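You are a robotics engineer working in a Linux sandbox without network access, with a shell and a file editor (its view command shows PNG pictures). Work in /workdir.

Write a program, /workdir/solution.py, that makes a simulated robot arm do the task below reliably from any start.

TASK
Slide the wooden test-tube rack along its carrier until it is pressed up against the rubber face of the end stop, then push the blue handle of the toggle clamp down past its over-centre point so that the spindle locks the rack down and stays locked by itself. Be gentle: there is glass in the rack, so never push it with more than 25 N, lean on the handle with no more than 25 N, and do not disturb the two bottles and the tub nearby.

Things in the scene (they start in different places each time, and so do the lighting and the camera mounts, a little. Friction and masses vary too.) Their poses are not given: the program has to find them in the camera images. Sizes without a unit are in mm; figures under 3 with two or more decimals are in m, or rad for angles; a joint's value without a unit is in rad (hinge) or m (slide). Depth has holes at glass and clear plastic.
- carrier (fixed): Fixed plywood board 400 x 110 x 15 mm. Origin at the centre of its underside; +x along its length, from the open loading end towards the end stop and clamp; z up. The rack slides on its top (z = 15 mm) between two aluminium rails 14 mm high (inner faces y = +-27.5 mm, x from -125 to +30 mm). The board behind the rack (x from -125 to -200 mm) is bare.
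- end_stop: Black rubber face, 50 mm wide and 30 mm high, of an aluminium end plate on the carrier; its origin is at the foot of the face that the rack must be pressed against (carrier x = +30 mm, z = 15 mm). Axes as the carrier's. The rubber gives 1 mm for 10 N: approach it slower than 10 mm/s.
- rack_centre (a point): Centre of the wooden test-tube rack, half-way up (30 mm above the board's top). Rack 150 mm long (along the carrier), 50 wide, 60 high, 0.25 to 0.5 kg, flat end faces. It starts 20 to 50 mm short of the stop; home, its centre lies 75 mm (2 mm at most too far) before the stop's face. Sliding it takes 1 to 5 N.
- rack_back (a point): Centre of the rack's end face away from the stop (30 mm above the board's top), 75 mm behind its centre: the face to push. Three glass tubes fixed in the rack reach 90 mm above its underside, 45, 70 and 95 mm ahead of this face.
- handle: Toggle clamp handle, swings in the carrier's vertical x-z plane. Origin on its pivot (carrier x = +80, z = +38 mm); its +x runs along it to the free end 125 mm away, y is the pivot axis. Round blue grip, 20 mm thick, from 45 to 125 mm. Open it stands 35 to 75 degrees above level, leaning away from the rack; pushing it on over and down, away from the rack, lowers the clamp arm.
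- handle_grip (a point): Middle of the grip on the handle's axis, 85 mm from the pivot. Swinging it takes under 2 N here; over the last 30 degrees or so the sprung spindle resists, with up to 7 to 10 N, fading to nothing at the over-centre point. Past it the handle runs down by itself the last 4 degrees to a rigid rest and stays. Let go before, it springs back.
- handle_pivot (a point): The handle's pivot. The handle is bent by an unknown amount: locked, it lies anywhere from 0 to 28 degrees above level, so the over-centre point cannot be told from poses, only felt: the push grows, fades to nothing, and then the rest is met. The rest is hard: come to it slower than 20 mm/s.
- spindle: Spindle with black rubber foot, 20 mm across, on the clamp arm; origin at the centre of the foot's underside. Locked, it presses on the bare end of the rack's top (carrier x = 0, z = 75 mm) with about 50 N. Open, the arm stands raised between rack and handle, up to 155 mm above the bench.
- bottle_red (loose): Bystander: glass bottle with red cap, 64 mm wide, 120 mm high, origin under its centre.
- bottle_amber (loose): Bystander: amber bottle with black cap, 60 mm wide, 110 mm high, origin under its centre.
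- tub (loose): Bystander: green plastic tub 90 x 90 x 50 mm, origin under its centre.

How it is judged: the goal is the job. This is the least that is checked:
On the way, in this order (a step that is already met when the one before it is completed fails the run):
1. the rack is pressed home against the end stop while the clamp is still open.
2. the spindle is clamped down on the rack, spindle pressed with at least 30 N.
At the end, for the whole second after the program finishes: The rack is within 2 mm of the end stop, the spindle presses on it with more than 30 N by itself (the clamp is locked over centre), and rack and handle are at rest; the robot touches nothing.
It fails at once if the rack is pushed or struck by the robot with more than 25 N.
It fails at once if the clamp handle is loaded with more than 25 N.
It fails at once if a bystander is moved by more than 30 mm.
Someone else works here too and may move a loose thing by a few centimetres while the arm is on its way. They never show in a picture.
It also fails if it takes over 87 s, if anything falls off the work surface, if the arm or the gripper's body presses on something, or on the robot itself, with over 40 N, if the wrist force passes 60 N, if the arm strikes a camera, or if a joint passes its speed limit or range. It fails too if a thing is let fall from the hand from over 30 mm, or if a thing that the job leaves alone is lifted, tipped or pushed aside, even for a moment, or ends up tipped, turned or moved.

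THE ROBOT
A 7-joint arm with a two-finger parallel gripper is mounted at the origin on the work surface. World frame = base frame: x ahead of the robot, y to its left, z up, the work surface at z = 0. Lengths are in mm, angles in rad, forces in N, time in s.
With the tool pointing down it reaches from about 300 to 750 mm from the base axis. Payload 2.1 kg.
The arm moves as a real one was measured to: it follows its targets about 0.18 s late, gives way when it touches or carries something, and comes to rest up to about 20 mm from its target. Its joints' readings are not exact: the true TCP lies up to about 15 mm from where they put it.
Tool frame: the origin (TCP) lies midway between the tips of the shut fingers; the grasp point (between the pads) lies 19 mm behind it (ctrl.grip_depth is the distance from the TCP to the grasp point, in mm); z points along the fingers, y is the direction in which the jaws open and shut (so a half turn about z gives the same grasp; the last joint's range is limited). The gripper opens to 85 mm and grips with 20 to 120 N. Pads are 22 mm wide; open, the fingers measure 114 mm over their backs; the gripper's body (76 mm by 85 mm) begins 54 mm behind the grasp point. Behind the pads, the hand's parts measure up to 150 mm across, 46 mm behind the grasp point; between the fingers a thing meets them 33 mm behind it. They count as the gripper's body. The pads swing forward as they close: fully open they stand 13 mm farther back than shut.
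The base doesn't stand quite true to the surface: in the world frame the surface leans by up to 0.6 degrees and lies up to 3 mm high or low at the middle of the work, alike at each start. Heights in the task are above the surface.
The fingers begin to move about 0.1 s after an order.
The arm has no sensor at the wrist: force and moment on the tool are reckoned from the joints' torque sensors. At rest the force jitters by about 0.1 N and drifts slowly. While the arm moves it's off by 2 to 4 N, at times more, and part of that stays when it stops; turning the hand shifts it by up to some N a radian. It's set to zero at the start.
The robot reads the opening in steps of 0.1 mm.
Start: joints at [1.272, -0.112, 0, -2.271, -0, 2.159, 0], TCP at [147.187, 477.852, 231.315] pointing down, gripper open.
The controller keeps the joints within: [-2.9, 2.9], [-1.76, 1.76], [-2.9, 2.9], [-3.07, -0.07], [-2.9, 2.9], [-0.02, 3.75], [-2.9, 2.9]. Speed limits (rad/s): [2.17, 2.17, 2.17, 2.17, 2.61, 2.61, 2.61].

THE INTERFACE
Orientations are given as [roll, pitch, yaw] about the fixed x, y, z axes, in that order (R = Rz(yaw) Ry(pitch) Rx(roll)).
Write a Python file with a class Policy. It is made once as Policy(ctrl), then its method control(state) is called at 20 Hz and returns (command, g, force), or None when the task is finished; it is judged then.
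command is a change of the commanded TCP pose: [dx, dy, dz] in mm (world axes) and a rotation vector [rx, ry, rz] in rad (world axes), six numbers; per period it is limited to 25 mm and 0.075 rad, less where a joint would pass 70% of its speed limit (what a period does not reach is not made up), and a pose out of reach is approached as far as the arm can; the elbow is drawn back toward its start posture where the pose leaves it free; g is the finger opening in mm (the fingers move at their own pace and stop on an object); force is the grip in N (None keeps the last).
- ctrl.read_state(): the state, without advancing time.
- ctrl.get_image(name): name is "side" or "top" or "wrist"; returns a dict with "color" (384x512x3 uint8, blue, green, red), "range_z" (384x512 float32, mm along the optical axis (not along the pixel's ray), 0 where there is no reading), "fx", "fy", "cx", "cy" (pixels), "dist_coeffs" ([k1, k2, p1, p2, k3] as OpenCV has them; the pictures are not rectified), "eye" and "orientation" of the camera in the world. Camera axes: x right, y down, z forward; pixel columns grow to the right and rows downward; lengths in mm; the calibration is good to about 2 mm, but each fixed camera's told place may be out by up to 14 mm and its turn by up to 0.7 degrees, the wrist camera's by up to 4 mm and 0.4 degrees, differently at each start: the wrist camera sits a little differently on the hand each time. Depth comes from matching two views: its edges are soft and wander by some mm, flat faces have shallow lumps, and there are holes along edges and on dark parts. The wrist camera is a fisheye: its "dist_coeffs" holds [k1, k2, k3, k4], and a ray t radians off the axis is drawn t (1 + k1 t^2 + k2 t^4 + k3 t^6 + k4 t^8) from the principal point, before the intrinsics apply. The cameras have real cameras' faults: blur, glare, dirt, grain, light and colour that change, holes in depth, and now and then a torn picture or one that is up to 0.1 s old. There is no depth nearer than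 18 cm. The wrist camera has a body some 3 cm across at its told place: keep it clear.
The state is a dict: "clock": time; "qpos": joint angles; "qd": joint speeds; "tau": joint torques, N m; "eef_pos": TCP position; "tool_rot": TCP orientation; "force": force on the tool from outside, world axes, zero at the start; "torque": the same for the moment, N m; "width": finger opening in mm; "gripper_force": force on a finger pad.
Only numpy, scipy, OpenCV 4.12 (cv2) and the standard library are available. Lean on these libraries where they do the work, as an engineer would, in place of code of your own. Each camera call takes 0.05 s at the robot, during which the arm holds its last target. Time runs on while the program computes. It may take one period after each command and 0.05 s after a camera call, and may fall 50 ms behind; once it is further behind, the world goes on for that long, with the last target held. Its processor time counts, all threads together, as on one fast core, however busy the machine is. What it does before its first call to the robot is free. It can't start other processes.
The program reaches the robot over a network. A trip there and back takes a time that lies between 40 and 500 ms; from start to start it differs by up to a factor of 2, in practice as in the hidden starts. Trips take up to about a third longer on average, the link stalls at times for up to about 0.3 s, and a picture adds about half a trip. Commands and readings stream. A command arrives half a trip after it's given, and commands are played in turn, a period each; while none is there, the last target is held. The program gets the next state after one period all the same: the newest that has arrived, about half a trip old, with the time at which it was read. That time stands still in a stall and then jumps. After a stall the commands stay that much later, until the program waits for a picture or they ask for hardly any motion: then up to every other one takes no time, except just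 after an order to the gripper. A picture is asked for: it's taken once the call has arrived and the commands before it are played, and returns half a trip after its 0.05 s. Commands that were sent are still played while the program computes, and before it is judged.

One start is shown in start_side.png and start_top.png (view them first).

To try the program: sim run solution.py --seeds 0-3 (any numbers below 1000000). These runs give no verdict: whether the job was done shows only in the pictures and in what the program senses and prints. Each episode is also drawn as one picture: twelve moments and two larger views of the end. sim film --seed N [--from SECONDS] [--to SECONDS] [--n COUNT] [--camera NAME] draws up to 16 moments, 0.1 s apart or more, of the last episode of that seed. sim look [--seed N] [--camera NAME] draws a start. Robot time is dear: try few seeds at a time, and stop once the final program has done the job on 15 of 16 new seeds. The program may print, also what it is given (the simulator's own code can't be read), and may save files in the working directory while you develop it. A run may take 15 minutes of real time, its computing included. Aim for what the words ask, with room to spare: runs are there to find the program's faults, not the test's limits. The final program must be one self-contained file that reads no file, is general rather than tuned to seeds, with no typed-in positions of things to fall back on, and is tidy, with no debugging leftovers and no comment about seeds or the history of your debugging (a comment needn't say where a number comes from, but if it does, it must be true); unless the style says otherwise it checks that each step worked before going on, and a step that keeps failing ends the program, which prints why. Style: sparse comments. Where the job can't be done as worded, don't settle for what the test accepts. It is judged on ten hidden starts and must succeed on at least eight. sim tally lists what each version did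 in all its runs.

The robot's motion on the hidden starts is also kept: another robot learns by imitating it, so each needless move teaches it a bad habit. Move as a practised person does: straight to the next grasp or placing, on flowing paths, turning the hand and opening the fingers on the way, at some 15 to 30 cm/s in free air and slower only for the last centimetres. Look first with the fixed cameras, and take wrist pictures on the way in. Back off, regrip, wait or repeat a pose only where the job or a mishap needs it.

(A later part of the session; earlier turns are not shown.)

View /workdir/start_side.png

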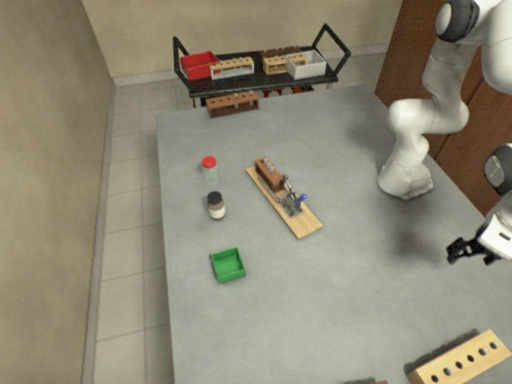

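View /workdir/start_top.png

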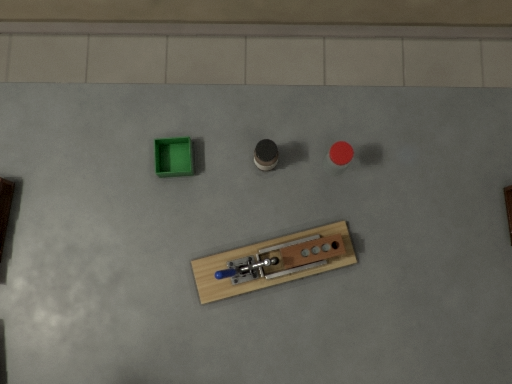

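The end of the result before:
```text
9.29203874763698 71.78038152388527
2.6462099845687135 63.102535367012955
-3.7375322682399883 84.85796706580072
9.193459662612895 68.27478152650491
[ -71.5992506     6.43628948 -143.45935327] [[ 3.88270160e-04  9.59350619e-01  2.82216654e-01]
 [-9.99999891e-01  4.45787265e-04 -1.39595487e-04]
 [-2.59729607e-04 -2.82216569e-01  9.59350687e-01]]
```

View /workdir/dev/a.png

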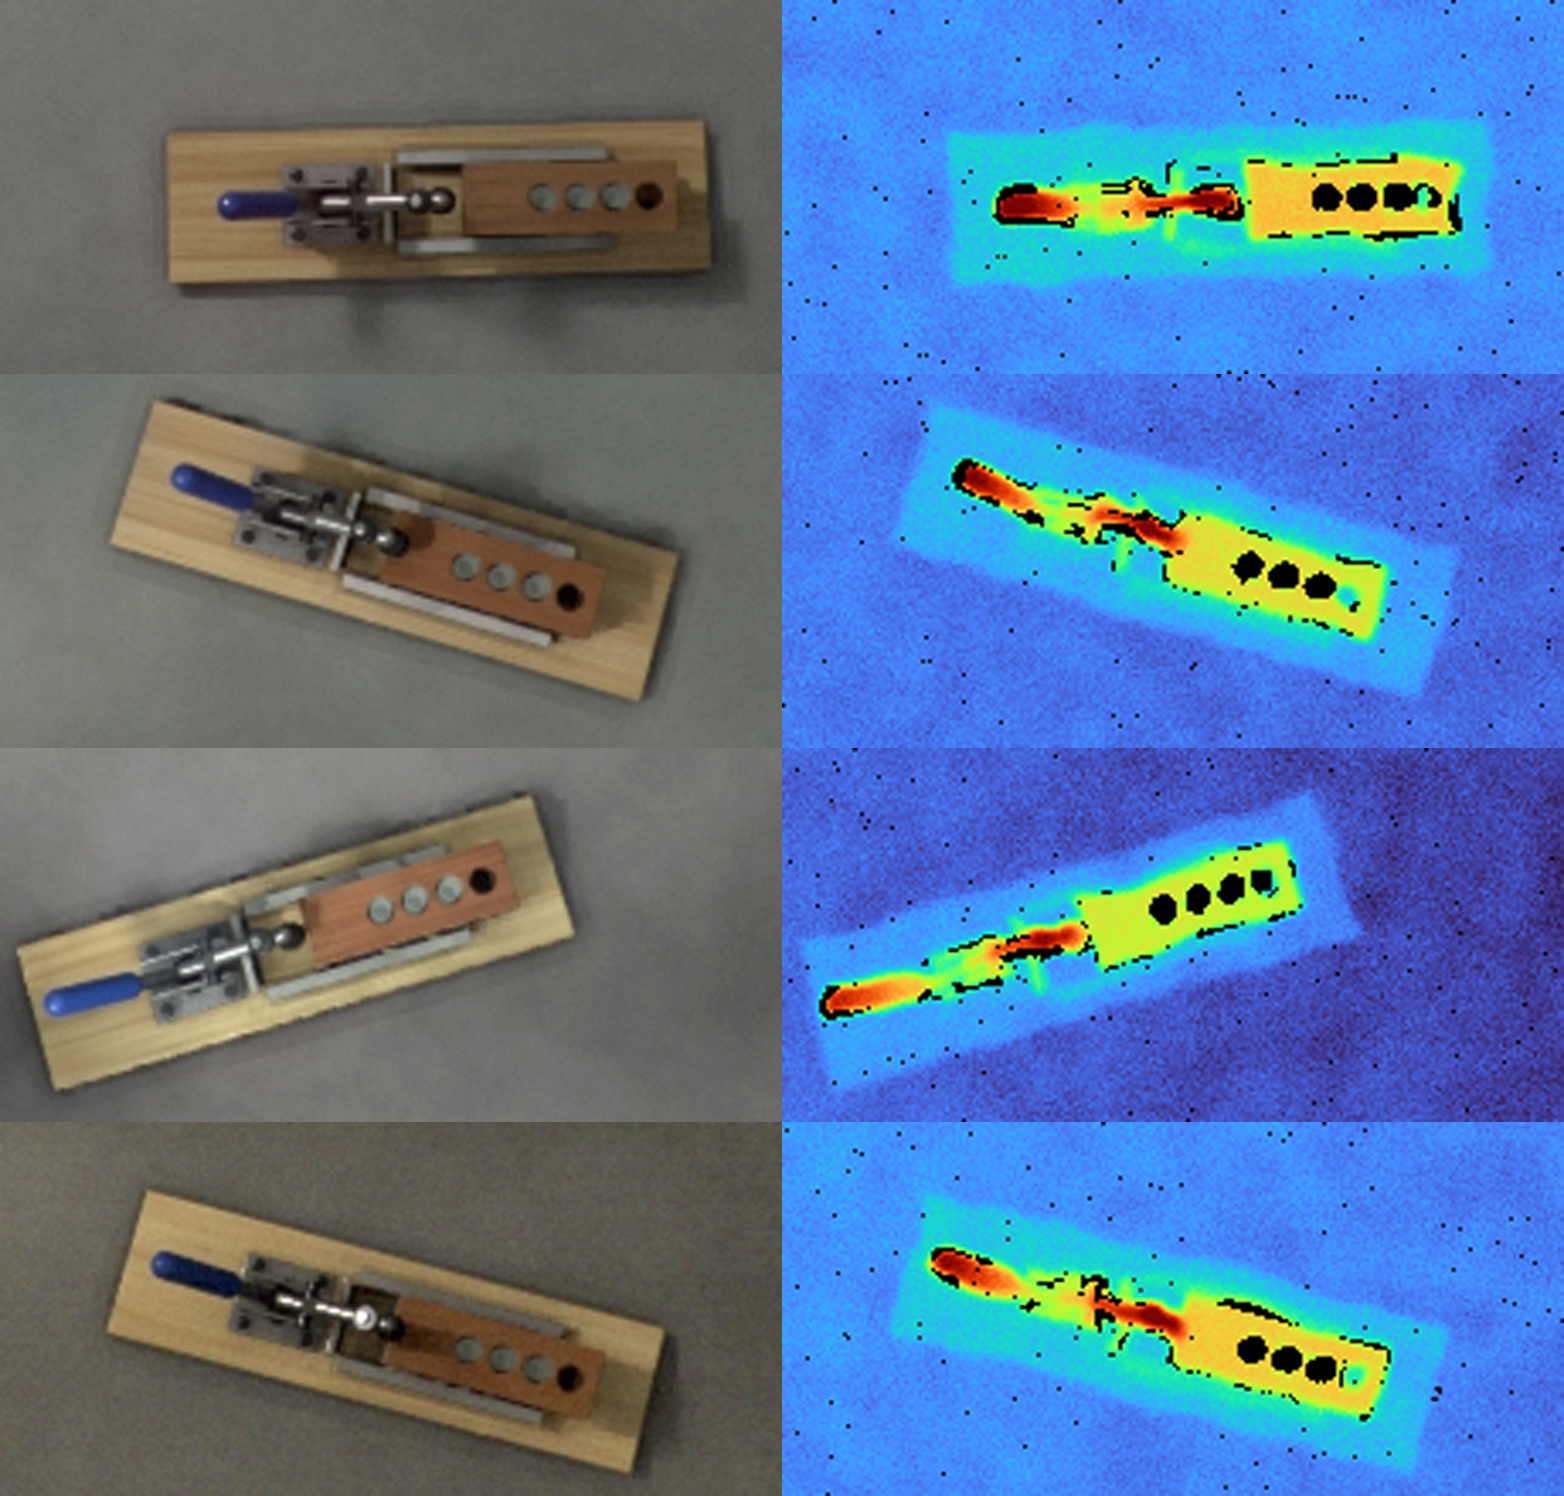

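```bash
cd /workdir; cat > dev/base.py <<'E'
import numpy as np, cv2, pickle
from scipy.spatial.transform import Rotation as Rot
from scipy.interpolate import BPoly
DT=0.05
def cloud(im):
    K=np.array([[im['fx'],0,im['cx']],[0,im['fy'],im['cy']],[0,0,1]])
    uv=np.stack(np.meshgrid(np.arange(512.),np.arange(384.)),-1).reshape(-1,1,2)
    if len(im['dist_coeffs'])==4: n=cv2.fisheye.undistortPoints(uv,K,np.array(im['dist_coeffs'])).reshape(384,512,2)
    else: n=cv2.undistortPoints(uv,K,np.array(im['dist_coeffs'])).reshape(384,512,2)
    r=np.dstack([n,np.ones((384,512))])@Rot.from_euler('xyz',im['orientation']).as_matrix().T
    return im['eye']+r*im['range_z'][...,None]
def top(im):
    P=cloud(im); ok=im['range_z']>0
    q=P[ok&(abs(P[...,2])<35)][::7]; A=np.c_[q[:,:2],np.ones(len(q))]; k=np.ones(len(q),bool)
    for t in (12,7,5,4):
        c=np.linalg.lstsq(A[k],q[k,2],rcond=None)[0]; k=abs(A@c-q[:,2])<t
    h=P[...,2]-P[...,:2]@c[:2]-c[2]; h[~ok]=0
    m=(cv2.medianBlur(h.astype(np.float32),5)>8).astype(np.uint8)
    n,l,s,_=cv2.connectedComponentsWithStats(m); best=None
    for i in range(1,n):
        if s[i,4]<1500: continue
        p=P[(l==i)&ok&(h>6)&(h<25)][:,:2]
        if len(p)<500: continue
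        (x,y),(a,b),an=cv2.minAreaRect(p.astype(np.float32))
        if a<b: a,b,an=b,a,an+90
        e=abs(a-400)+abs(b-110)
        if best is None or e<best[0]: best=(e,x,y,np.radians(an),l==i)
    e,x,y,yaw,m=best
    B,G,R=cv2.split(im['color'].astype(float))
    bl=m&ok&(B>1.4*R)&(B>1.2*G)&(h>50)
    if (np.median(P[bl][:,:2],0)-[x,y])@[np.cos(yaw),np.sin(yaw)]<0: yaw+=np.pi
    return np.array([x,y,0]),yaw%(2*np.pi),e
class Base:
    def __init__(s,ctrl):
        s.c=ctrl; s.st=ctrl.read_state(); s.p=s.st['eef_pos'].copy(); s.R=Rot.from_euler('xyz',s.st['tool_rot'])
        s.psi=s.st['tool_rot'][2]+np.pi; s.a=0; s.g=85; s.log=[]; s.ims=[]; s.gen=s.run(); s.tag=''
    def pic(s,n):
        im=s.c.get_image(n); s.ims.append((n,len(s.log),im)); return im
    def control(s,st):
        s.st=st
        try: p,psi,a=next(s.gen)
        except StopIteration:
            pickle.dump((s.log,s.ims),open('/workdir/data/%s_%d.pkl'%(s.name,int(s.ims[0][2]['eye'][0]*100)),'wb')); return None
        R=Rot.from_euler('ZY',[psi,np.pi-a])
        cmd=np.r_[p-s.p,(R*s.R.inv()).as_rotvec()]
        s.p,s.R,s.psi,s.a=np.array(p),R,psi,a
        s.log.append(dict(st,cp=s.p.copy(),cR=R.as_rotvec(),tag=s.tag))
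        return cmd,s.g,40
    def move(s,pts,psi,a,T):
        b=BPoly(np.array([s.p]+list(pts))[:,None,:],[0,1]); u=np.linspace(0,1,200); q=b(u)
        L=np.r_[0,np.cumsum(np.linalg.norm(np.diff(q,axis=0),axis=1))]
        n=int(T/DT); p0,a0=s.psi,s.a
        for i in range(1,n+1):
            w=i/n; w=w*w*(3-2*w)
            yield b(np.interp(w*L[-1],L,u)),p0+(psi-p0)*w,a0+(a-a0)*w
    def hold(s,T):
        for i in range(int(T/DT)): yield s.p,s.psi,s.a
E
cat dev/base.py > dev/e1.py; cat >> dev/e1.py <<'E'
class Policy(Base):
    name='e1'
    def run(s):
        o,yaw,e=top(s.pic('top')); print(o,yaw,e)
        C=lambda *v:o+Rot.from_euler('z',yaw).apply(v)
        s.g=8; s.tag='fly'
        yield from s.move([C(-170,0,260),C(-185,0,120)],yaw,0.25,4.0)
        s.pic('wrist'); s.tag='h1'
        yield from s.hold(1.0)
        s.pic('wrist'); s.tag='slow'
        yield from s.move([C(-185,0,70)],yaw,0.25,1.0)
        yield from s.hold(1.0)
        s.pic('wrist');s.pic('side')
        yield from s.move([C(-185,0,130)],yaw,0.25,1.0)
        yield from s.move([C(-135,0,130)],yaw,0.25,6.0)
        yield from s.hold(1.0)
        s.tag='fly2'
        yield from s.move([C(-135,0,220),C(0,0,240),C(90,0,200)],yaw,0.1,1.8)
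        s.pic('wrist')
        yield from s.hold(1.0)
        s.pic('wrist');s.pic('side')
E
sim run dev/e1.py --seeds 0-1; ls data pics
```

```text
seed 0: ran (20.94 s)
  peaks (forces smoothed over 0.04 s; joint_speed as a share of its limit): {'wrist_N': 0.85, 'joint_speed': 0.3}
  printed:
    [514.22406006 -25.35121155   0.        ] 1.2870703347927979 13.786933898925781
seed 1: ran (20.64 s)
  peaks (forces smoothed over 0.04 s; joint_speed as a share of its limit): {'wrist_N': 12.64, 'joint_speed': 0.23}
  printed:
    [487.31719971  71.64906311   0.        ] 1.8305849114577386 12.101959228515625
seed 0 drawn, picture: /workdir/pics/film_8_0.png
seed 1 drawn, picture: /workdir/pics/film_8_1.png
2 run
data:
cap0_45848.pkl
cap1_45544.pkl
cap2_42798.pkl
cap3_44637.pkl
cap4_43068.pkl
cap5_44213.pkl
e1_42798.pkl
e1_45544.pkl

pics:
film_8_0.png
film_8_1.png
```

```bash
cd /workdir; cat > dev/plot.py <<'E'
import cv2,numpy as np
COL=[(0,0,220),(0,150,0),(220,0,0),(0,140,220),(160,0,160),(120,120,0),(0,0,0)]
def panel(t,ys,title,W=1400,H=230):
    im=np.full((H,W,3),255,np.uint8); ys=np.array(ys,float).reshape(len(t),-1)
    lo,hi=np.nanmin(ys),np.nanmax(ys); hi+=1e-6
    X=lambda v:(50+(v-t[0])/(t[-1]-t[0])*(W-60)).astype(int); Y=lambda v:(H-15-(v-lo)/(hi-lo)*(H-35)).astype(int)
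    st=10**np.floor(np.log10((hi-lo)/4)); st*=[m for m in(1,2,5,10) if (hi-lo)/(st*m)<=9][0]
    for v in np.arange(np.ceil(lo/st)*st,hi,st):
        y=int(Y(np.array(v))); cv2.line(im,(50,y),(W,y),(220,)*3); cv2.putText(im,'%g'%round(v,4),(2,y+4),0,.4,(0,0,0))
    for v in np.arange(np.ceil(t[0]),t[-1]):
        x=int(X(np.array(v))); cv2.line(im,(x,0),(x,H),(225,)*3); cv2.putText(im,'%d'%v,(x,H-2),0,.35,(0,0,0))
    for i in range(ys.shape[1]): cv2.polylines(im,[np.c_[X(t),Y(ys[:,i])].astype(np.int32)],False,COL[i%7],1,cv2.LINE_AA)
    cv2.putText(im,title,(60,14),0,.5,(0,0,0)); return im
E
cat > dev/v3.py <<'E'
import sys,pickle,glob; sys.path.insert(0,'dev')
from plot import *
from scipy.spatial.transform import Rotation as Rot
out=[];W=[]
for f in sorted(glob.glob('data/e1*'))[::-1]:
    log,ims=pickle.load(open(f,'rb')); g=lambda k:np.array([l[k] for l in log]); t=g('clock')
    re=(Rot.from_euler('xyz',g('tool_rot'))*Rot.from_rotvec(g('cR')).inv()).as_rotvec()
    out+=[panel(t,np.clip(g('eef_pos')-g('cp'),-30,30),'pos-cmd'),panel(t,g('force'),'force'),panel(t,np.clip(re,-.08,.08),'roterr')]
    W.append([i[2]['color'] for i in ims if i[0]=='wrist'])
cv2.imwrite('dev/a.png',np.vstack(out))
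cv2.imwrite('dev/b.png',np.vstack([np.hstack([w[0],w[1],w[2]]) for w in W]+[np.hstack([W[0][3],W[0][4],W[1][4]])]))
E
python3 dev/v3.py
```

View /workdir/dev/a.png

View /workdir/dev/b.png

View /workdir/pics/film_8_1.png

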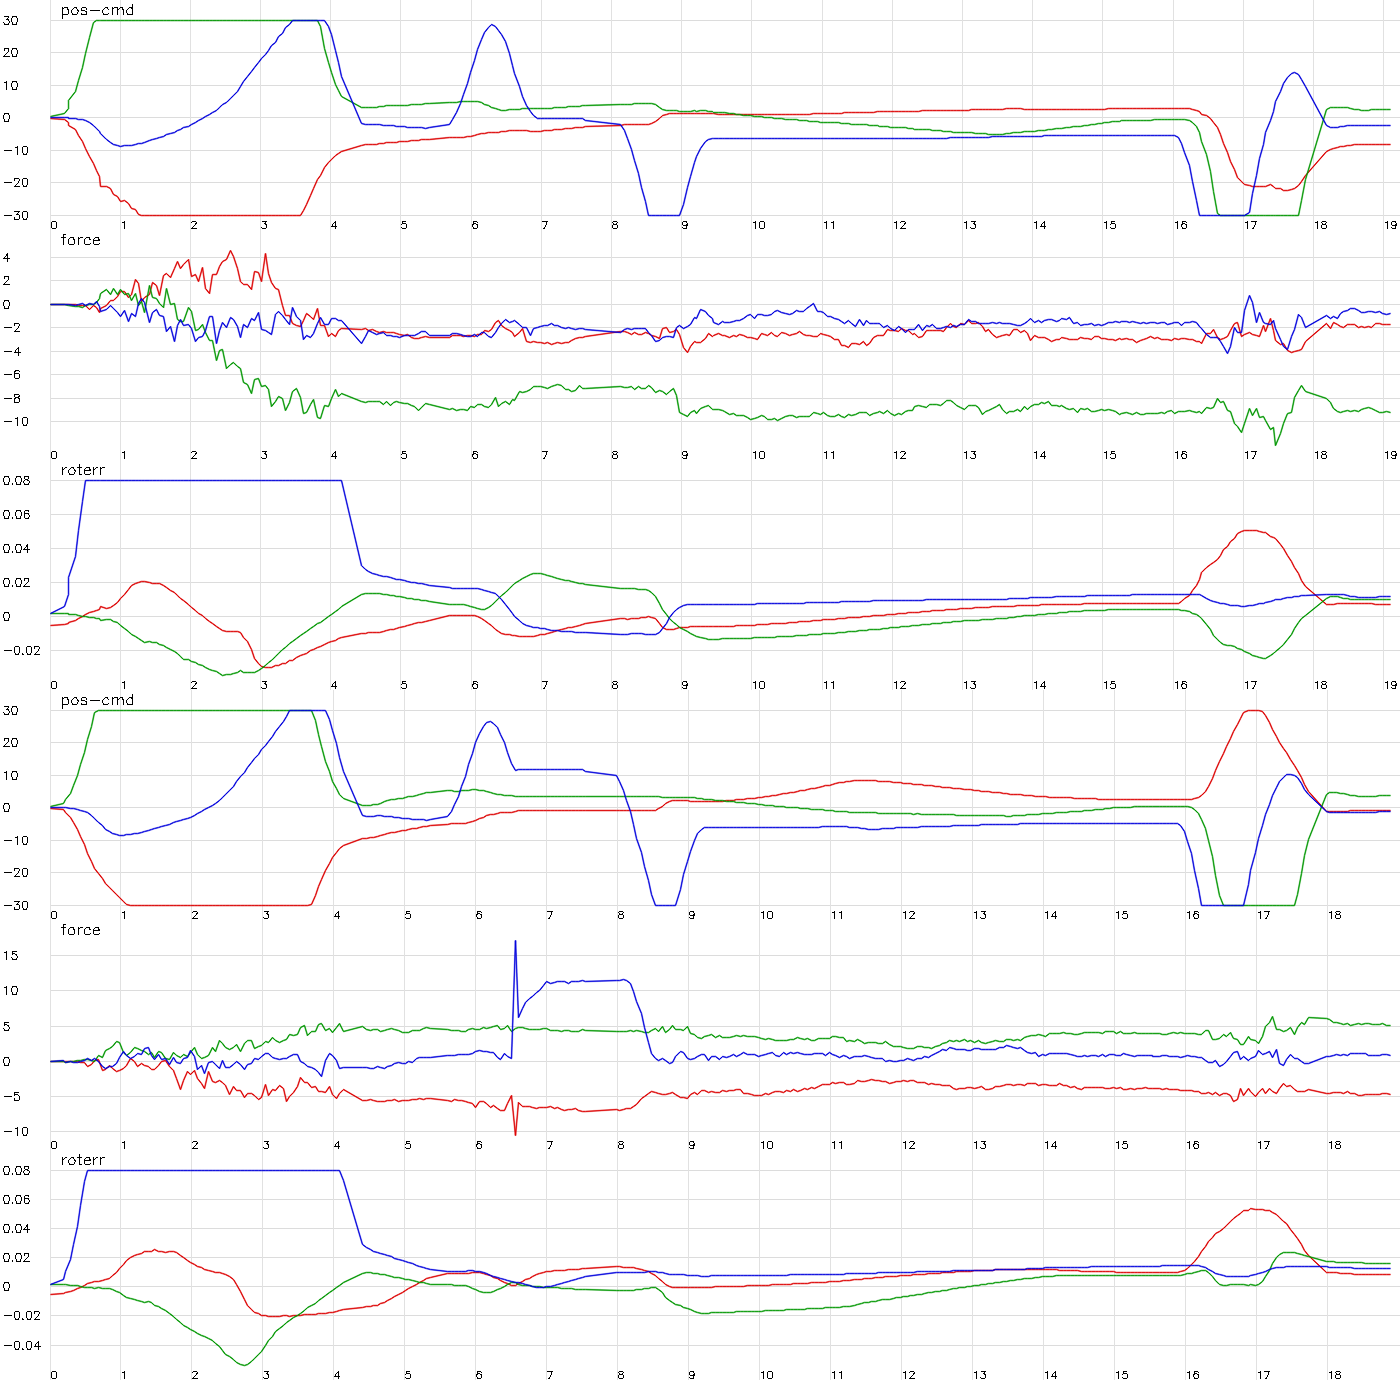

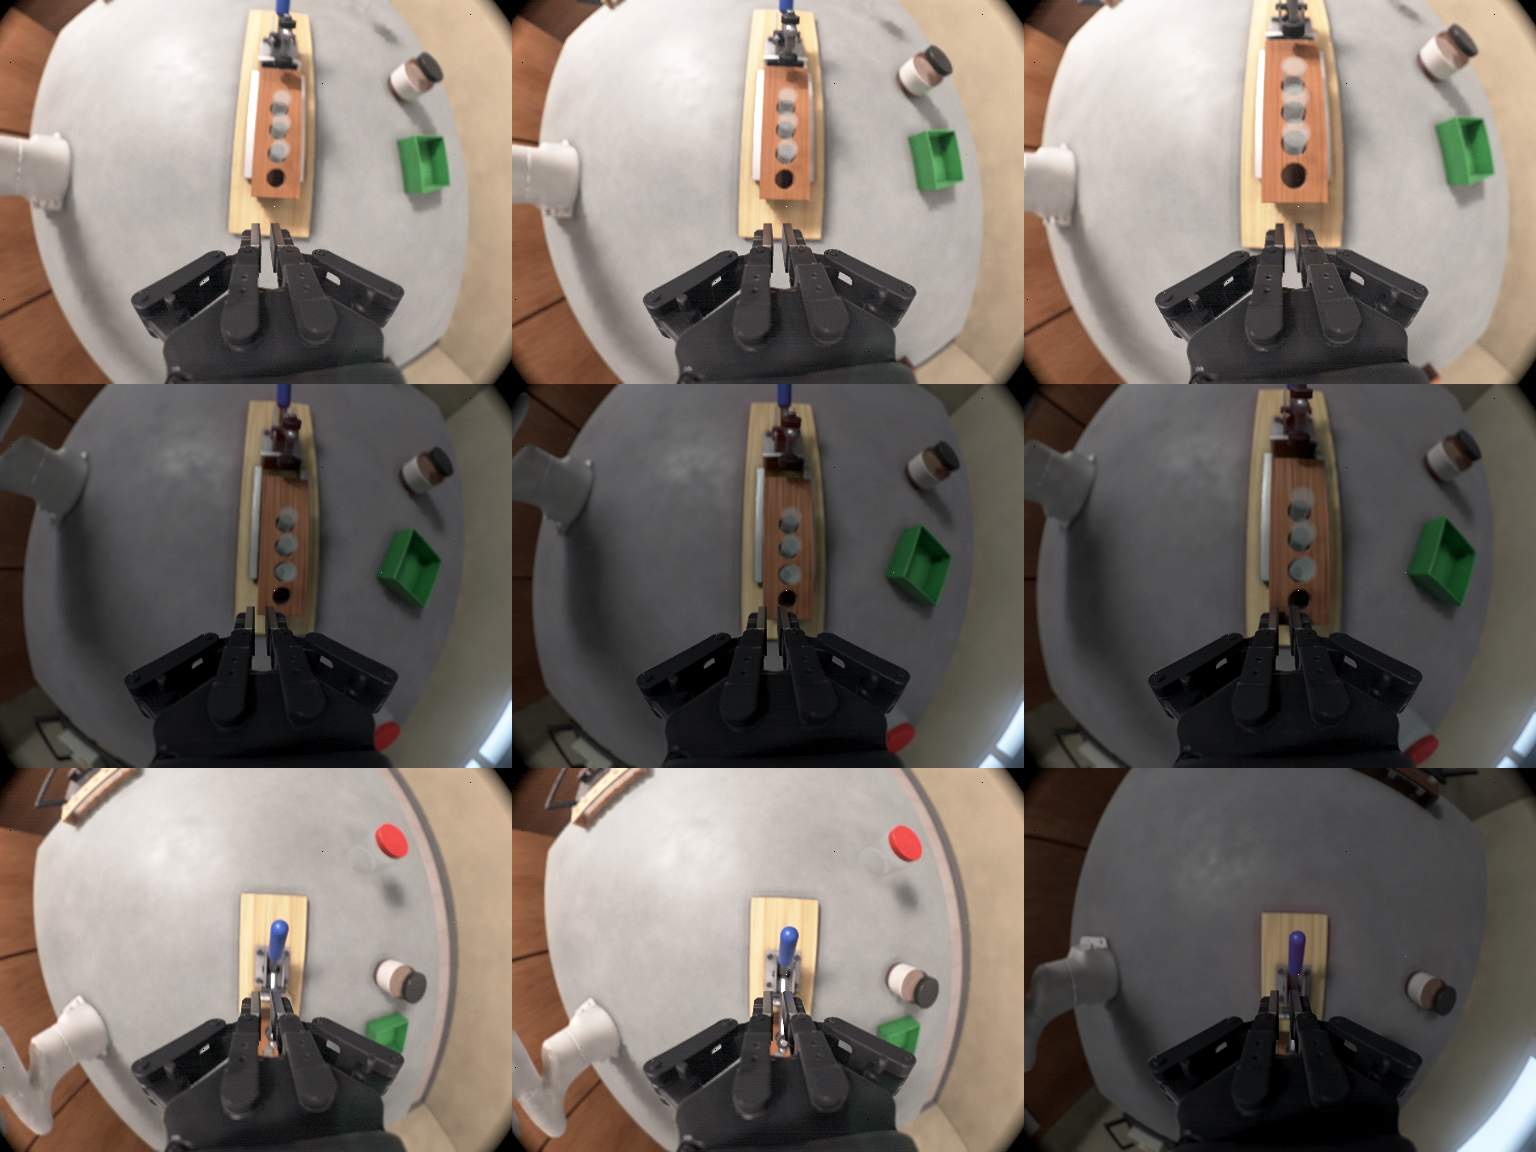

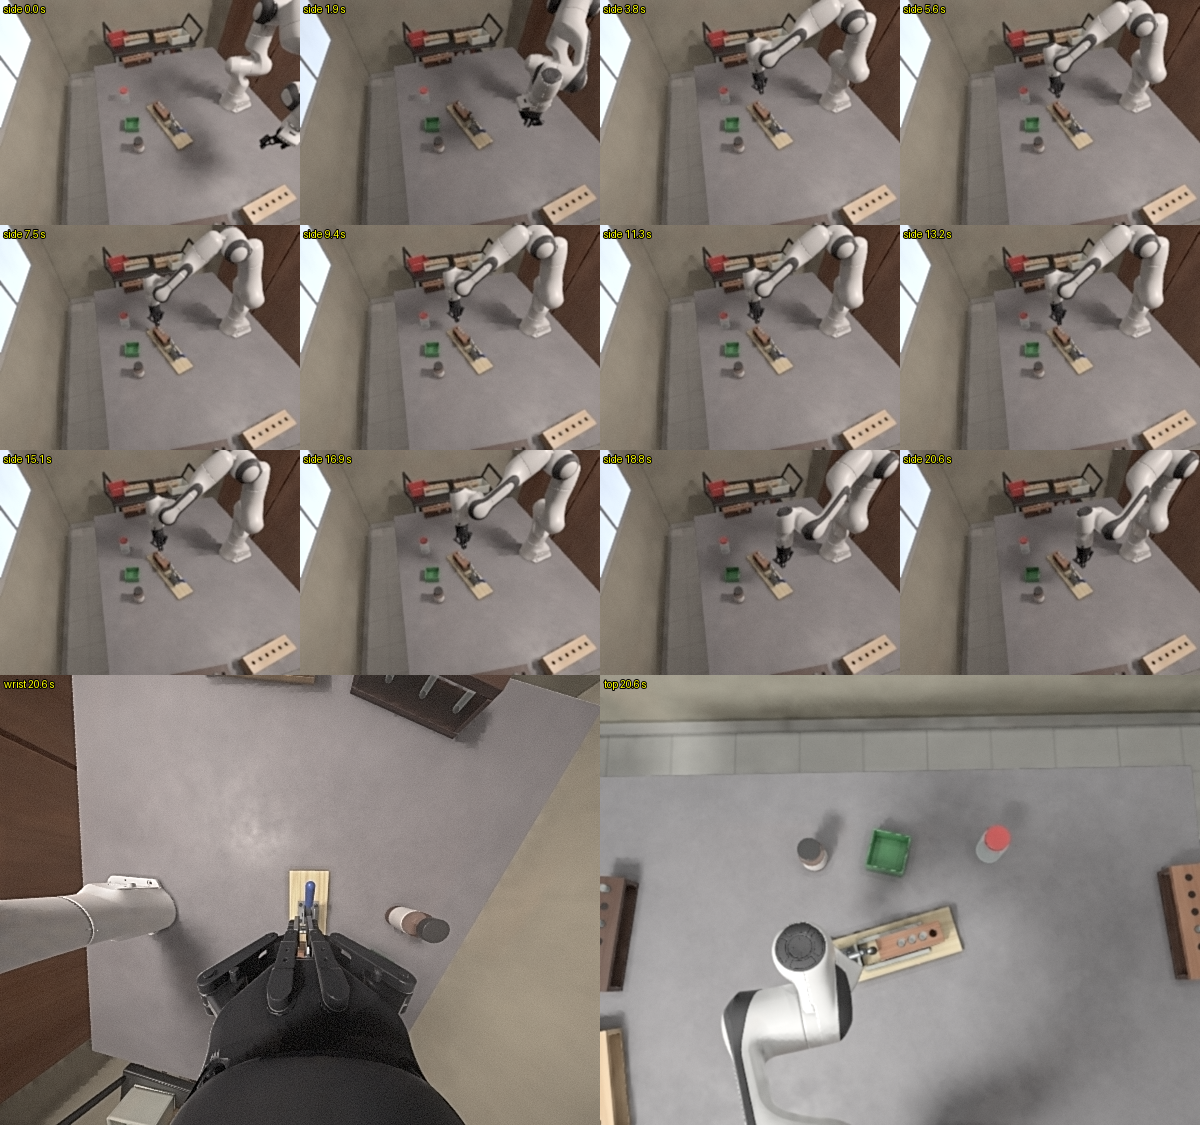

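```bash
cd /workdir; cat > dev/v4.py <<'E'
import sys,pickle,glob; sys.path.insert(0,'dev')
from base import *
rows=[]
for f in sorted(glob.glob('data/e1*'))[::-1]:
    log,ims=pickle.load(open(f,'rb'))
    o,yaw,e=top(ims[0][2]); Rc=Rot.from_euler('z',yaw)
    w=[i for i in ims if i[0]=='wrist']; row=[];row2=[]
    for _,k,im in w:
        st=log[min(k,len(log)-1)]; R=Rot.from_euler('xyz',st['tool_rot'])
        print(k,R.inv().apply(im['eye']-st['eef_pos']).round(1), st['clock']-log[k-1]['clock'])
    for _,k,im in (w[0],w[3]):
        P=cloud(im); ok=im['range_z']>0; z=P[...,2]
        zc=cv2.applyColorMap(np.clip((z+20)*1.5,0,255).astype(np.uint8),cv2.COLORMAP_TURBO); zc[~ok]=0
        row.append(zc)
        Q=Rc.inv().apply(P[ok]-o); col=im['color'][ok]
        v=np.full((384,512,3),255,np.uint8); m=(abs(Q[:,1])<22)
        u=((Q[m,0]+230)*1.1).astype(int); vv=(300-Q[m,2]*1.1).astype(int); g=(u>=0)&(u<512)&(vv>=0)&(vv<384)
        v[vv[g],u[g]]=col[m][g]//2
        for zz in(0,15,75): v[int(300-zz*1.1),::6]=(255,0,0)
        row.append(v)
        q=Q[(abs(Q[:,2])<25)&(abs(Q[:,1])>90)&(abs(Q[:,1])<170)&(abs(Q[:,0])<230)]
        c=np.linalg.lstsq(np.c_[q[:,:2],np.ones(len(q))],q[:,2],rcond=None)[0];print(c,np.std(np.c_[q[:,:2],np.ones(len(q))]@c-q[:,2]))
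    rows+= [np.hstack(row[:2]),np.hstack(row[2:])]
cv2.imwrite('dev/a.png',np.vstack(rows))
E
python3 dev/v4.py
```

View /workdir/dev/a.png

```text
80 [ -67.3    2.8 -134.9] 0.04999999999999982
100 [ -71.7    6.3 -143.4] 0.05000000000000071
140 [ -71.6    6.3 -143.5] 0.04999999999999982
336 [ -87.8    5.3 -133.7] 0.04999999999999716
356 [ -71.6    6.4 -143.4] 0.0
[-0.01096564 -0.01961882  3.59723182] 0.6981568698311045
[ 7.17054991e-03 -2.75562393e-02  9.55342383e+00] 0.8859988381016024
80 [ -67.3    4.  -135.3] 0.04999999999999982
100 [ -71.6    6.2 -143.4] 0.04999999999999982
140 [ -71.5    6.5 -143.5] 0.041699999999999626
336 [ -80.7    7.5 -139. ] 0.05000000000000071
356 [ -71.6    6.4 -143.5] 0.0
[-0.02106119 -0.0213292   1.57832254] 0.7406669118053237
[-6.48334892e-03 -3.37093977e-02  8.86850437e+00] 0.9199078033057565
```

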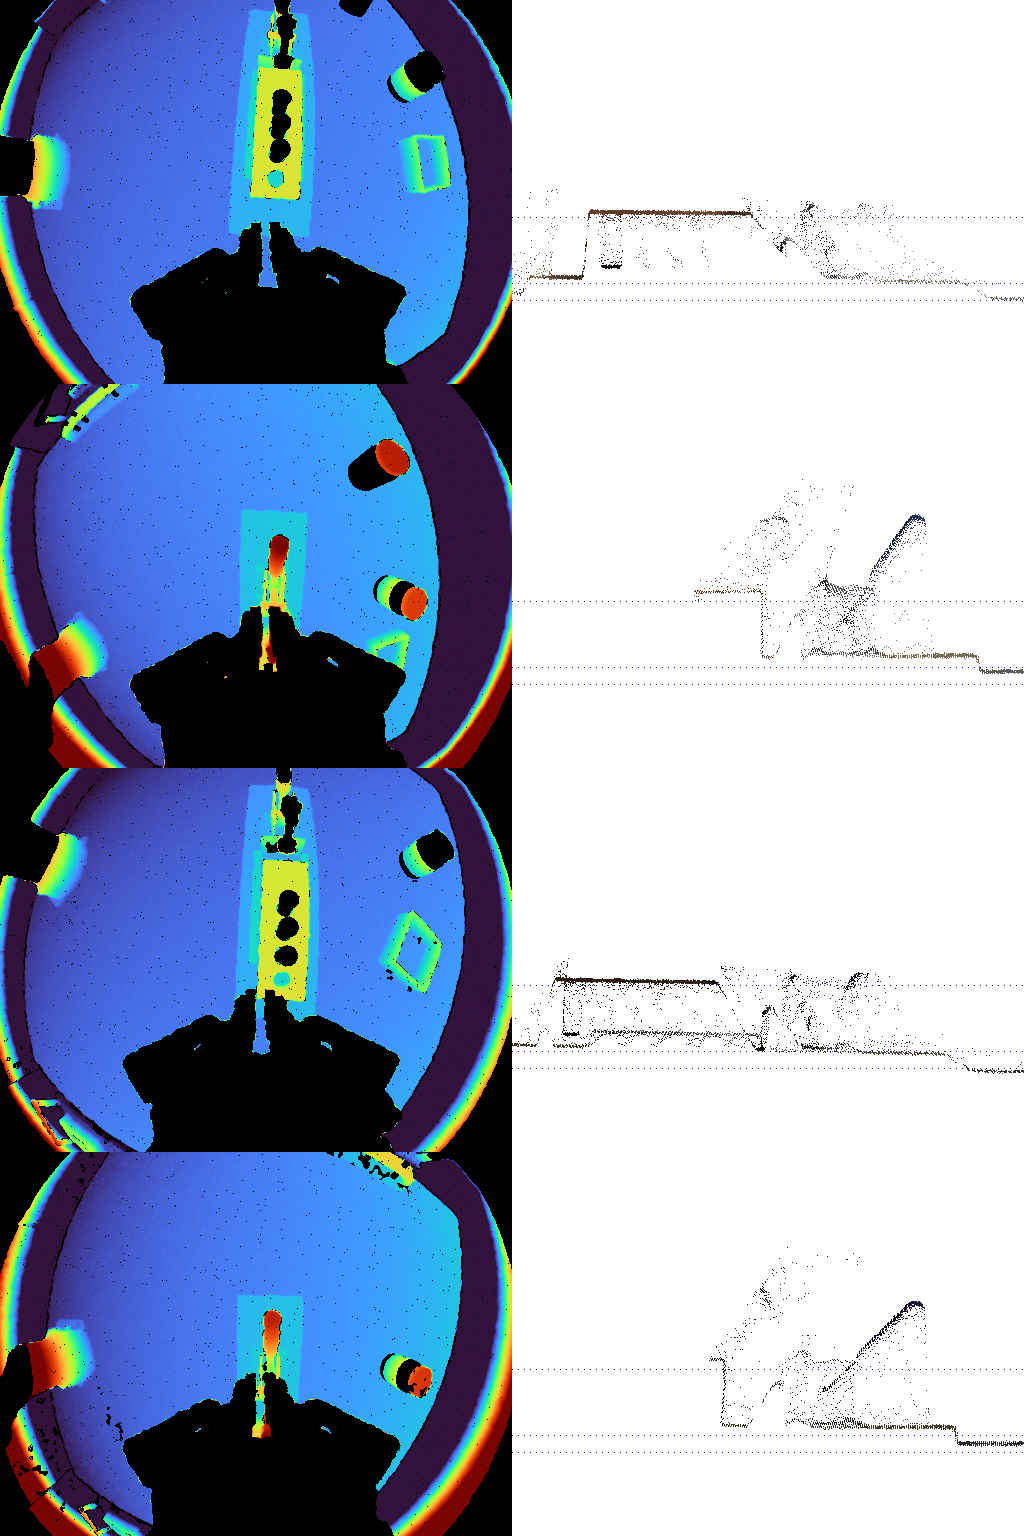

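```bash
cd /workdir; cat > dev/percept.py <<'E'
"""Push the test-tube rack home against its end stop, then lock the toggle clamp."""
import cv2
import numpy as np
from scipy.interpolate import BPoly
from scipy.optimize import least_squares
from scipy.spatial.transform import Rotation as Rot
from scipy.special import expit

cv2.setNumThreads(1)

DT = 0.05
EX, EY, EZ = np.eye(3)

# Fixture geometry, mm, in the carrier's frame.
BOARD_HALF = np.array([200.0, 55.0])
BOARD_TOP = 15.0
RACK_HALF = np.array([75.0, 25.0])
RACK_TOP = 75.0
RACK_BACK_HOME = -120.0
PIVOT = np.array([80.0, 0.0, 38.0])
GRIP_RADIUS = 10.0


class Failure(Exception):
    pass


class Frame:
    def __init__(self, origin, rot):
        self.origin, self.rot = np.asarray(origin, float), rot

    def world(self, p):
        return self.origin + p @ self.rot.T

    def local(self, p):
        return (p - self.origin) @ self.rot

    def moved(self, x=0.0, y=0.0, yaw=0.0):
        return Frame(self.world(np.array([x, y, 0.0])), self.rot @ Rot.from_euler("z", yaw).as_matrix())

    @property
    def yaw(self):
        return np.arctan2(self.rot[1, 0], self.rot[0, 0])


class View:
    """One picture as world rays and points, within a window of pixel columns."""

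    def __init__(self, image, columns=slice(None)):
        matrix = np.array([[image["fx"], 0, image["cx"]], [0, image["fy"], image["cy"]], [0, 0, 1]])
        coeffs = np.asarray(image["dist_coeffs"], float)
        height, width = image["range_z"].shape
        pixels = np.dstack(np.meshgrid(np.arange(width)[columns], np.arange(height))).astype(np.float32)
        undistort = cv2.fisheye.undistortPoints if len(coeffs) == 4 else cv2.undistortPoints
        flat = undistort(pixels.reshape(-1, 1, 2), matrix, coeffs).reshape(-1, 2)
        self.shape = pixels.shape[:2]
        self.eye = np.asarray(image["eye"], float)
        self.rays = np.c_[flat, np.ones(len(flat))] @ Rot.from_euler("xyz", image["orientation"]).as_matrix().T
        depth = image["range_z"][:, columns].ravel()
        self.valid = depth > 0
        self.points = self.eye + self.rays * depth[:, None]
        self.color = image["color"][:, columns].reshape(-1, 3).astype(np.float32)

    def on_plane(self, frame, point, normal, pixels=slice(None)):
        """Where the pixels' rays meet a plane, all in the frame's coordinates."""
        eye, rays = frame.local(self.eye), self.rays[pixels] @ frame.rot
        return eye + rays * ((point - eye) @ normal / (rays @ normal))[:, None]

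    def blue(self):
        b, g, r = self.color.T
        return (b > 1.25 * g + 4) & (b > 1.1 * r)


def level_on_bench(frame, points):
    """Set the frame down on the dominant plane among its local points."""
    points = points[abs(points[:, 2]) < 45]
    if len(points) < 1000:
        raise Failure("the bench is not in view")
    points = points[::max(1, len(points) // 3000)]
    a, z = np.c_[points[:, :2], np.ones(len(points))], points[:, 2]
    plane = np.array([0, 0, np.median(z)])
    for band in (20, 10, 6, 4, 4):
        keep = abs(a @ plane - z) < band
        plane = np.linalg.lstsq(a[keep], z[keep], rcond=None)[0]
    tip = Rot.from_rotvec([plane[1], -plane[0], 0]).as_matrix()
    return Frame(frame.world(plane[2] * EZ), frame.rot @ tip)


def fit_outline(xy, inside, half, pose, free, blurs):
    """Fit a rectangle's [x, y, yaw] to labelled points; also returns the share that disagree near its edge."""
    pose = np.array(pose, float)

    def edge_distance(values, p):
        pose[free] = values
        c, s = np.cos(pose[2]), np.sin(pose[2])
        q = abs((p - pose[:2]) @ np.array([[c, -s], [s, c]])) - half
        return np.maximum(q[:, 0], q[:, 1])

    for blur in blurs:
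        near = np.flatnonzero(abs(edge_distance(pose[free], xy)) < 5 * blur + 3)
        if len(near) < 100:
            return pose, 1.0
        near = near[::max(1, len(near) // 2500)]
        p, label = xy[near], inside[near]
        pose[free] = least_squares(lambda v: expit(-edge_distance(v, p) / blur) - label, pose[free],
                                   x_scale=np.array([1, 1, 0.01])[free], xtol=1e-3, ftol=1e-4, max_nfev=15).x
    return pose, np.mean((edge_distance(pose[free], p) < 0) != label)


def fit_carrier(view, guess):
    p = guess.local(view.points)
    beside = view.valid & (abs(p[:, 0]) < 290) & (abs(p[:, 1]) < 170) & (abs(p[:, 1]) > 85)
    frame = level_on_bench(guess, p[beside])
    z = frame.local(view.points)[:, 2]
    low = np.flatnonzero(view.valid & (abs(z - 8) < 15) & (abs(p[:, 0]) < 290) & (abs(p[:, 1]) < 120))
    xy = view.on_plane(frame, BOARD_TOP * EZ, EZ, low)[:, :2]
    pose, misfit = fit_outline(xy, z[low] > BOARD_TOP / 2, BOARD_HALF, [0, 0, 0], [0, 1, 2], (10, 4, 1.5))
    if misfit > 0.2:
        raise Failure("the carrier's outline does not fit the picture")
    DBG['board']=round(misfit,3)
    return frame.moved(*pose)


def find_carrier(view):
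    """Search the overhead picture for a board-sized raised patch that carries a blue grip."""
    reach = np.hypot(view.points[:, 0], view.points[:, 1])
    bench = level_on_bench(Frame(np.zeros(3), np.eye(3)), view.points[view.valid & (reach < 850)])
    p = bench.local(view.points)
    z = np.where(view.valid, p[:, 2], 0).astype(np.float32)
    raised = cv2.medianBlur(z.reshape(view.shape), 5) > BOARD_TOP / 2
    _, labels, stats, _ = cv2.connectedComponentsWithStats(raised.astype(np.uint8))
    blue = view.blue()
    for i in 1 + np.argsort(-stats[1:, cv2.CC_STAT_AREA])[:12]:
        patch = (labels.ravel() == i) & view.valid
        board, grip = p[patch & (abs(z - BOARD_TOP) < 6), :2], p[patch & blue & (z > 50), :2]
        if len(board) < 500 or len(grip) < 10:
            continue
        centre, size, angle = cv2.minAreaRect(board.astype(np.float32))
        if abs(max(size) - 2 * BOARD_HALF[0]) > 50 or abs(min(size) - 2 * BOARD_HALF[1]) > 50:
            continue
        yaw = np.radians(angle if size[0] > size[1] else angle + 90)
        if (np.median(grip, axis=0) - centre) @ [np.cos(yaw), np.sin(yaw)] < 0:
            yaw += np.pi
        return fit_carrier(view, bench.moved(*centre, yaw))
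    raise Failure("the carrier was not found")


def fit_rack(view, carrier):
    """Carrier x of the rack's back face."""
    p = carrier.local(view.points)
    near = np.flatnonzero(view.valid & (abs(p[:, 0] + 150) < 130) & (abs(p[:, 1]) < 60) & (p[:, 2] < RACK_TOP + 6))
    xy = view.on_plane(carrier, RACK_TOP * EZ, EZ, near)[:, :2]
    top = p[near, 2] > (RACK_TOP + BOARD_TOP) / 2
    rear = (xy[:, 0] < -60) & (abs(xy[:, 1]) < 20)
    if np.sum(rear & top) < 50:
        raise Failure("the rack was not found")
    back = np.percentile(xy[rear & top, 0], 2)
    rear &= xy[:, 0] < back + 10
    pose, misfit = fit_outline(xy[rear], top[rear], RACK_HALF * [1, 4], [back + RACK_HALF[0], 0, 0], [0], (3, 1.5))
    back = pose[0] - RACK_HALF[0]
    DBG['rack']=round(misfit,3)
    if misfit > 0.25 or not -70 < back - RACK_BACK_HOME < 10:
        raise Failure("the rack's back face was not found")
    return back


def handle_axes(angle):
    """Unit vectors along the handle and out of its upper side."""
    c, s = np.cos(angle), np.sin(angle)
    return np.array([c, 0, s]), np.array([-s, 0, c])


def fit_handle(view, carrier):
    """The handle's angle above level and the carrier y of its grip."""
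    blue = np.flatnonzero(view.blue())
    p = carrier.local(view.points[blue]) - PIVOT
    radius = np.hypot(p[:, 0], p[:, 2])
    p = p[view.valid[blue] & (p[:, 0] > -10) & (abs(p[:, 1]) < 20) & (p[:, 2] > -10) & (radius > 55) & (radius < 125)]
    if len(p) < 15:
        raise Failure("the blue handle was not found")
    ridge = p[abs(p[:, 1] - np.median(p[:, 1])) < 5]
    angle = np.median(np.arctan2(ridge[:, 2], ridge[:, 0])
                      - np.arcsin(0.9 * GRIP_RADIUS / np.hypot(ridge[:, 0], ridge[:, 2])))
    along, out = handle_axes(angle)
    q = view.on_plane(carrier, PIVOT, out, blue) - PIVOT
    y = q[(abs(q[:, 1]) < 25) & (abs(q @ along - 95) < 30), 1]
    if len(y) < 15:
        raise Failure("the blue handle's grip is hidden")
    DBG['handle']=(len(p),len(y),np.percentile(y,[3,97]).round(1),np.percentile(q[abs(q[:,1])<25]@along,[1,99]).round())
    return angle, np.mean(np.percentile(y, [5, 95]))
DBG={}
E
cat > dev/t1.py <<'E'
import sys,pickle,glob,time; sys.path.insert(0,'dev')
from percept import *
def rep(name,im,guess=None,cols=slice(None)):
    t=time.process_time(); v=View(im,cols); t1=time.process_time(); DBG.clear()
    c=find_carrier(v) if guess is None else fit_carrier(v,guess); t2=time.process_time()
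    out=[]
    for f in (fit_rack,fit_handle):
        try: r=f(v,c); out.append(round(r,1) if f is fit_rack else (round(np.degrees(r[0]),1),round(r[1],1)))
        except Failure as e: out.append(str(e))
    print(name,c.origin.round(1),round(np.degrees(c.yaw),2),*out,DBG,'t %.3f %.3f %.3f'%(t1-t,t2-t1,time.process_time()-t2)); return c
np.set_printoptions(legacy='1.25',suppress=True)
for f in sorted(glob.glob('data/cap*')): rep(f,pickle.load(open(f,'rb'))['top'])
for f in sorted(glob.glob('data/e1*'))[::-1]:
    log,ims=pickle.load(open(f,'rb')); c=rep('top',ims[0][2])
    for n,k,im in ims:
        if n=='wrist': c=rep(' w%d'%k,im,c,slice(130,400))
E
OMP_NUM_THREADS=1 OPENBLAS_NUM_THREADS=1 python3 dev/t1.py
```

```text
data/cap0_45848.pkl [467.1 -40.6   8.7] 92.77 -165.3 (56.8, -0.2) {'board': 0.097, 'rack': 0.08, 'handle': (117, 95, array([-7. ,  6.6]), array([ 38., 120.]))} t 0.041 0.070 0.010
data/cap1_45544.pkl [513.  -24.9   1.6] 73.04 -146.0 (54.3, -0.2) {'board': 0.087, 'rack': 0.027, 'handle': (126, 120, array([-7.6,  7.2]), array([ 41., 123.]))} t 0.024 0.056 0.013
data/cap2_42798.pkl [486.6  72.8  -4.2] 105.26 -161.6 (43.0, 1.4) {'board': 0.099, 'rack': 0.022, 'handle': (179, 157, array([-6.6,  9.4]), array([ 45., 123.]))} t 0.032 0.053 0.015
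data/cap3_44637.pkl [490.5 -21.1   7.4] 75.78 -152.5 (44.2, -0.3) {'board': 0.096, 'rack': 0.021, 'handle': (138, 117, array([-7.2,  6.5]), array([ 43., 119.]))} t 0.033 0.057 0.013
data/cap4_43068.pkl [517.7   3.5 -15.3] 74.4 -152.4 (62.5, 0.9) {'board': 0.099, 'rack': 0.041, 'handle': (104, 92, array([-6. ,  7.8]), array([ 42., 123.]))} t 0.028 0.046 0.011
data/cap5_44213.pkl [516.   36.8 -12. ] 81.82 -169.0 (45.1, 0.2) {'board': 0.117, 'rack': 0.035, 'handle': (142, 150, array([-8.1,  8.4]), array([-30., 122.]))} t 0.024 0.045 0.011
top [513.  -24.9   1.6] 73.04 -146.0 (54.3, -0.2) {'board': 0.087, 'rack': 0.027, 'handle': (126, 120, array([-7.6,  7.2]), array([ 41., 123.]))} t 0.026 0.041 0.010
 w80 [515.7 -42.6   3.9] 72.79 -145.5 the blue handle was not found {'board': 0.027, 'rack': 0.012} t 0.011 0.023 0.007
 w100 [515.7 -42.    3.8] 72.86 -146.1 the blue handle was not found {'board': 0.029, 'rack': 0.009} t 0.010 0.021 0.007
 w140 [515.4 -41.1   3.5] 72.87 the rack was not found the blue handle was not found {'board': 0.032} t 0.010 0.023 0.004
 w336 [519.6 -34.3   9.7] 72.8 the rack was not found (55.1, 0.1) {'board': 0.024, 'handle': (544, 404, array([-7.9,  8. ]), array([ 37., 128.]))} t 0.009 0.020 0.004
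 w356 [519.6 -34.    9.5] 72.93 the rack was not found (55.0, -0.1) {'board': 0.013, 'handle': (528, 400, array([-8.1,  7.8]), array([ 35., 128.]))} t 0.010 0.019 0.004
top [486.6  72.8  -4.2] 105.26 -161.6 (43.0, 1.4) {'board': 0.099, 'rack': 0.022, 'handle': (179, 157, array([-6.6,  9.4]), array([ 45., 123.]))} t 0.023 0.042 0.012
 w80 [507.2  41.8   2.5] 104.95 -160.5 (43.3, -0.7) {'board': 0.028, 'rack': 0.026, 'handle': (77, 199, array([-9.7,  8.3]), array([50., 89.]))} t 0.009 0.025 0.007
 w100 [507.4  41.5   2.4] 104.82 -160.4 (42.9, 0.8) {'board': 0.024, 'rack': 0.019, 'handle': (73, 203, array([-8.1,  9.7]), array([52., 89.]))} t 0.008 0.022 0.009
 w140 [506.9  42.3   2.1] 104.79 the rack was not found the blue handle was not found {'board': 0.032} t 0.013 0.025 0.005
 w336 [509.5  49.5   9.4] 104.78 the rack was not found (44.0, 1.0) {'board': 0.02, 'handle': (557, 441, array([-7. ,  8.6]), array([ 39., 127.]))} t 0.011 0.028 0.004
 w356 [509.5  50.3   9.5] 104.67 the rack was not found (44.3, 1.2) {'board': 0.019, 'handle': (567, 445, array([-6.8,  9. ]), array([ 37., 126.]))} t 0.012 0.024 0.004
```

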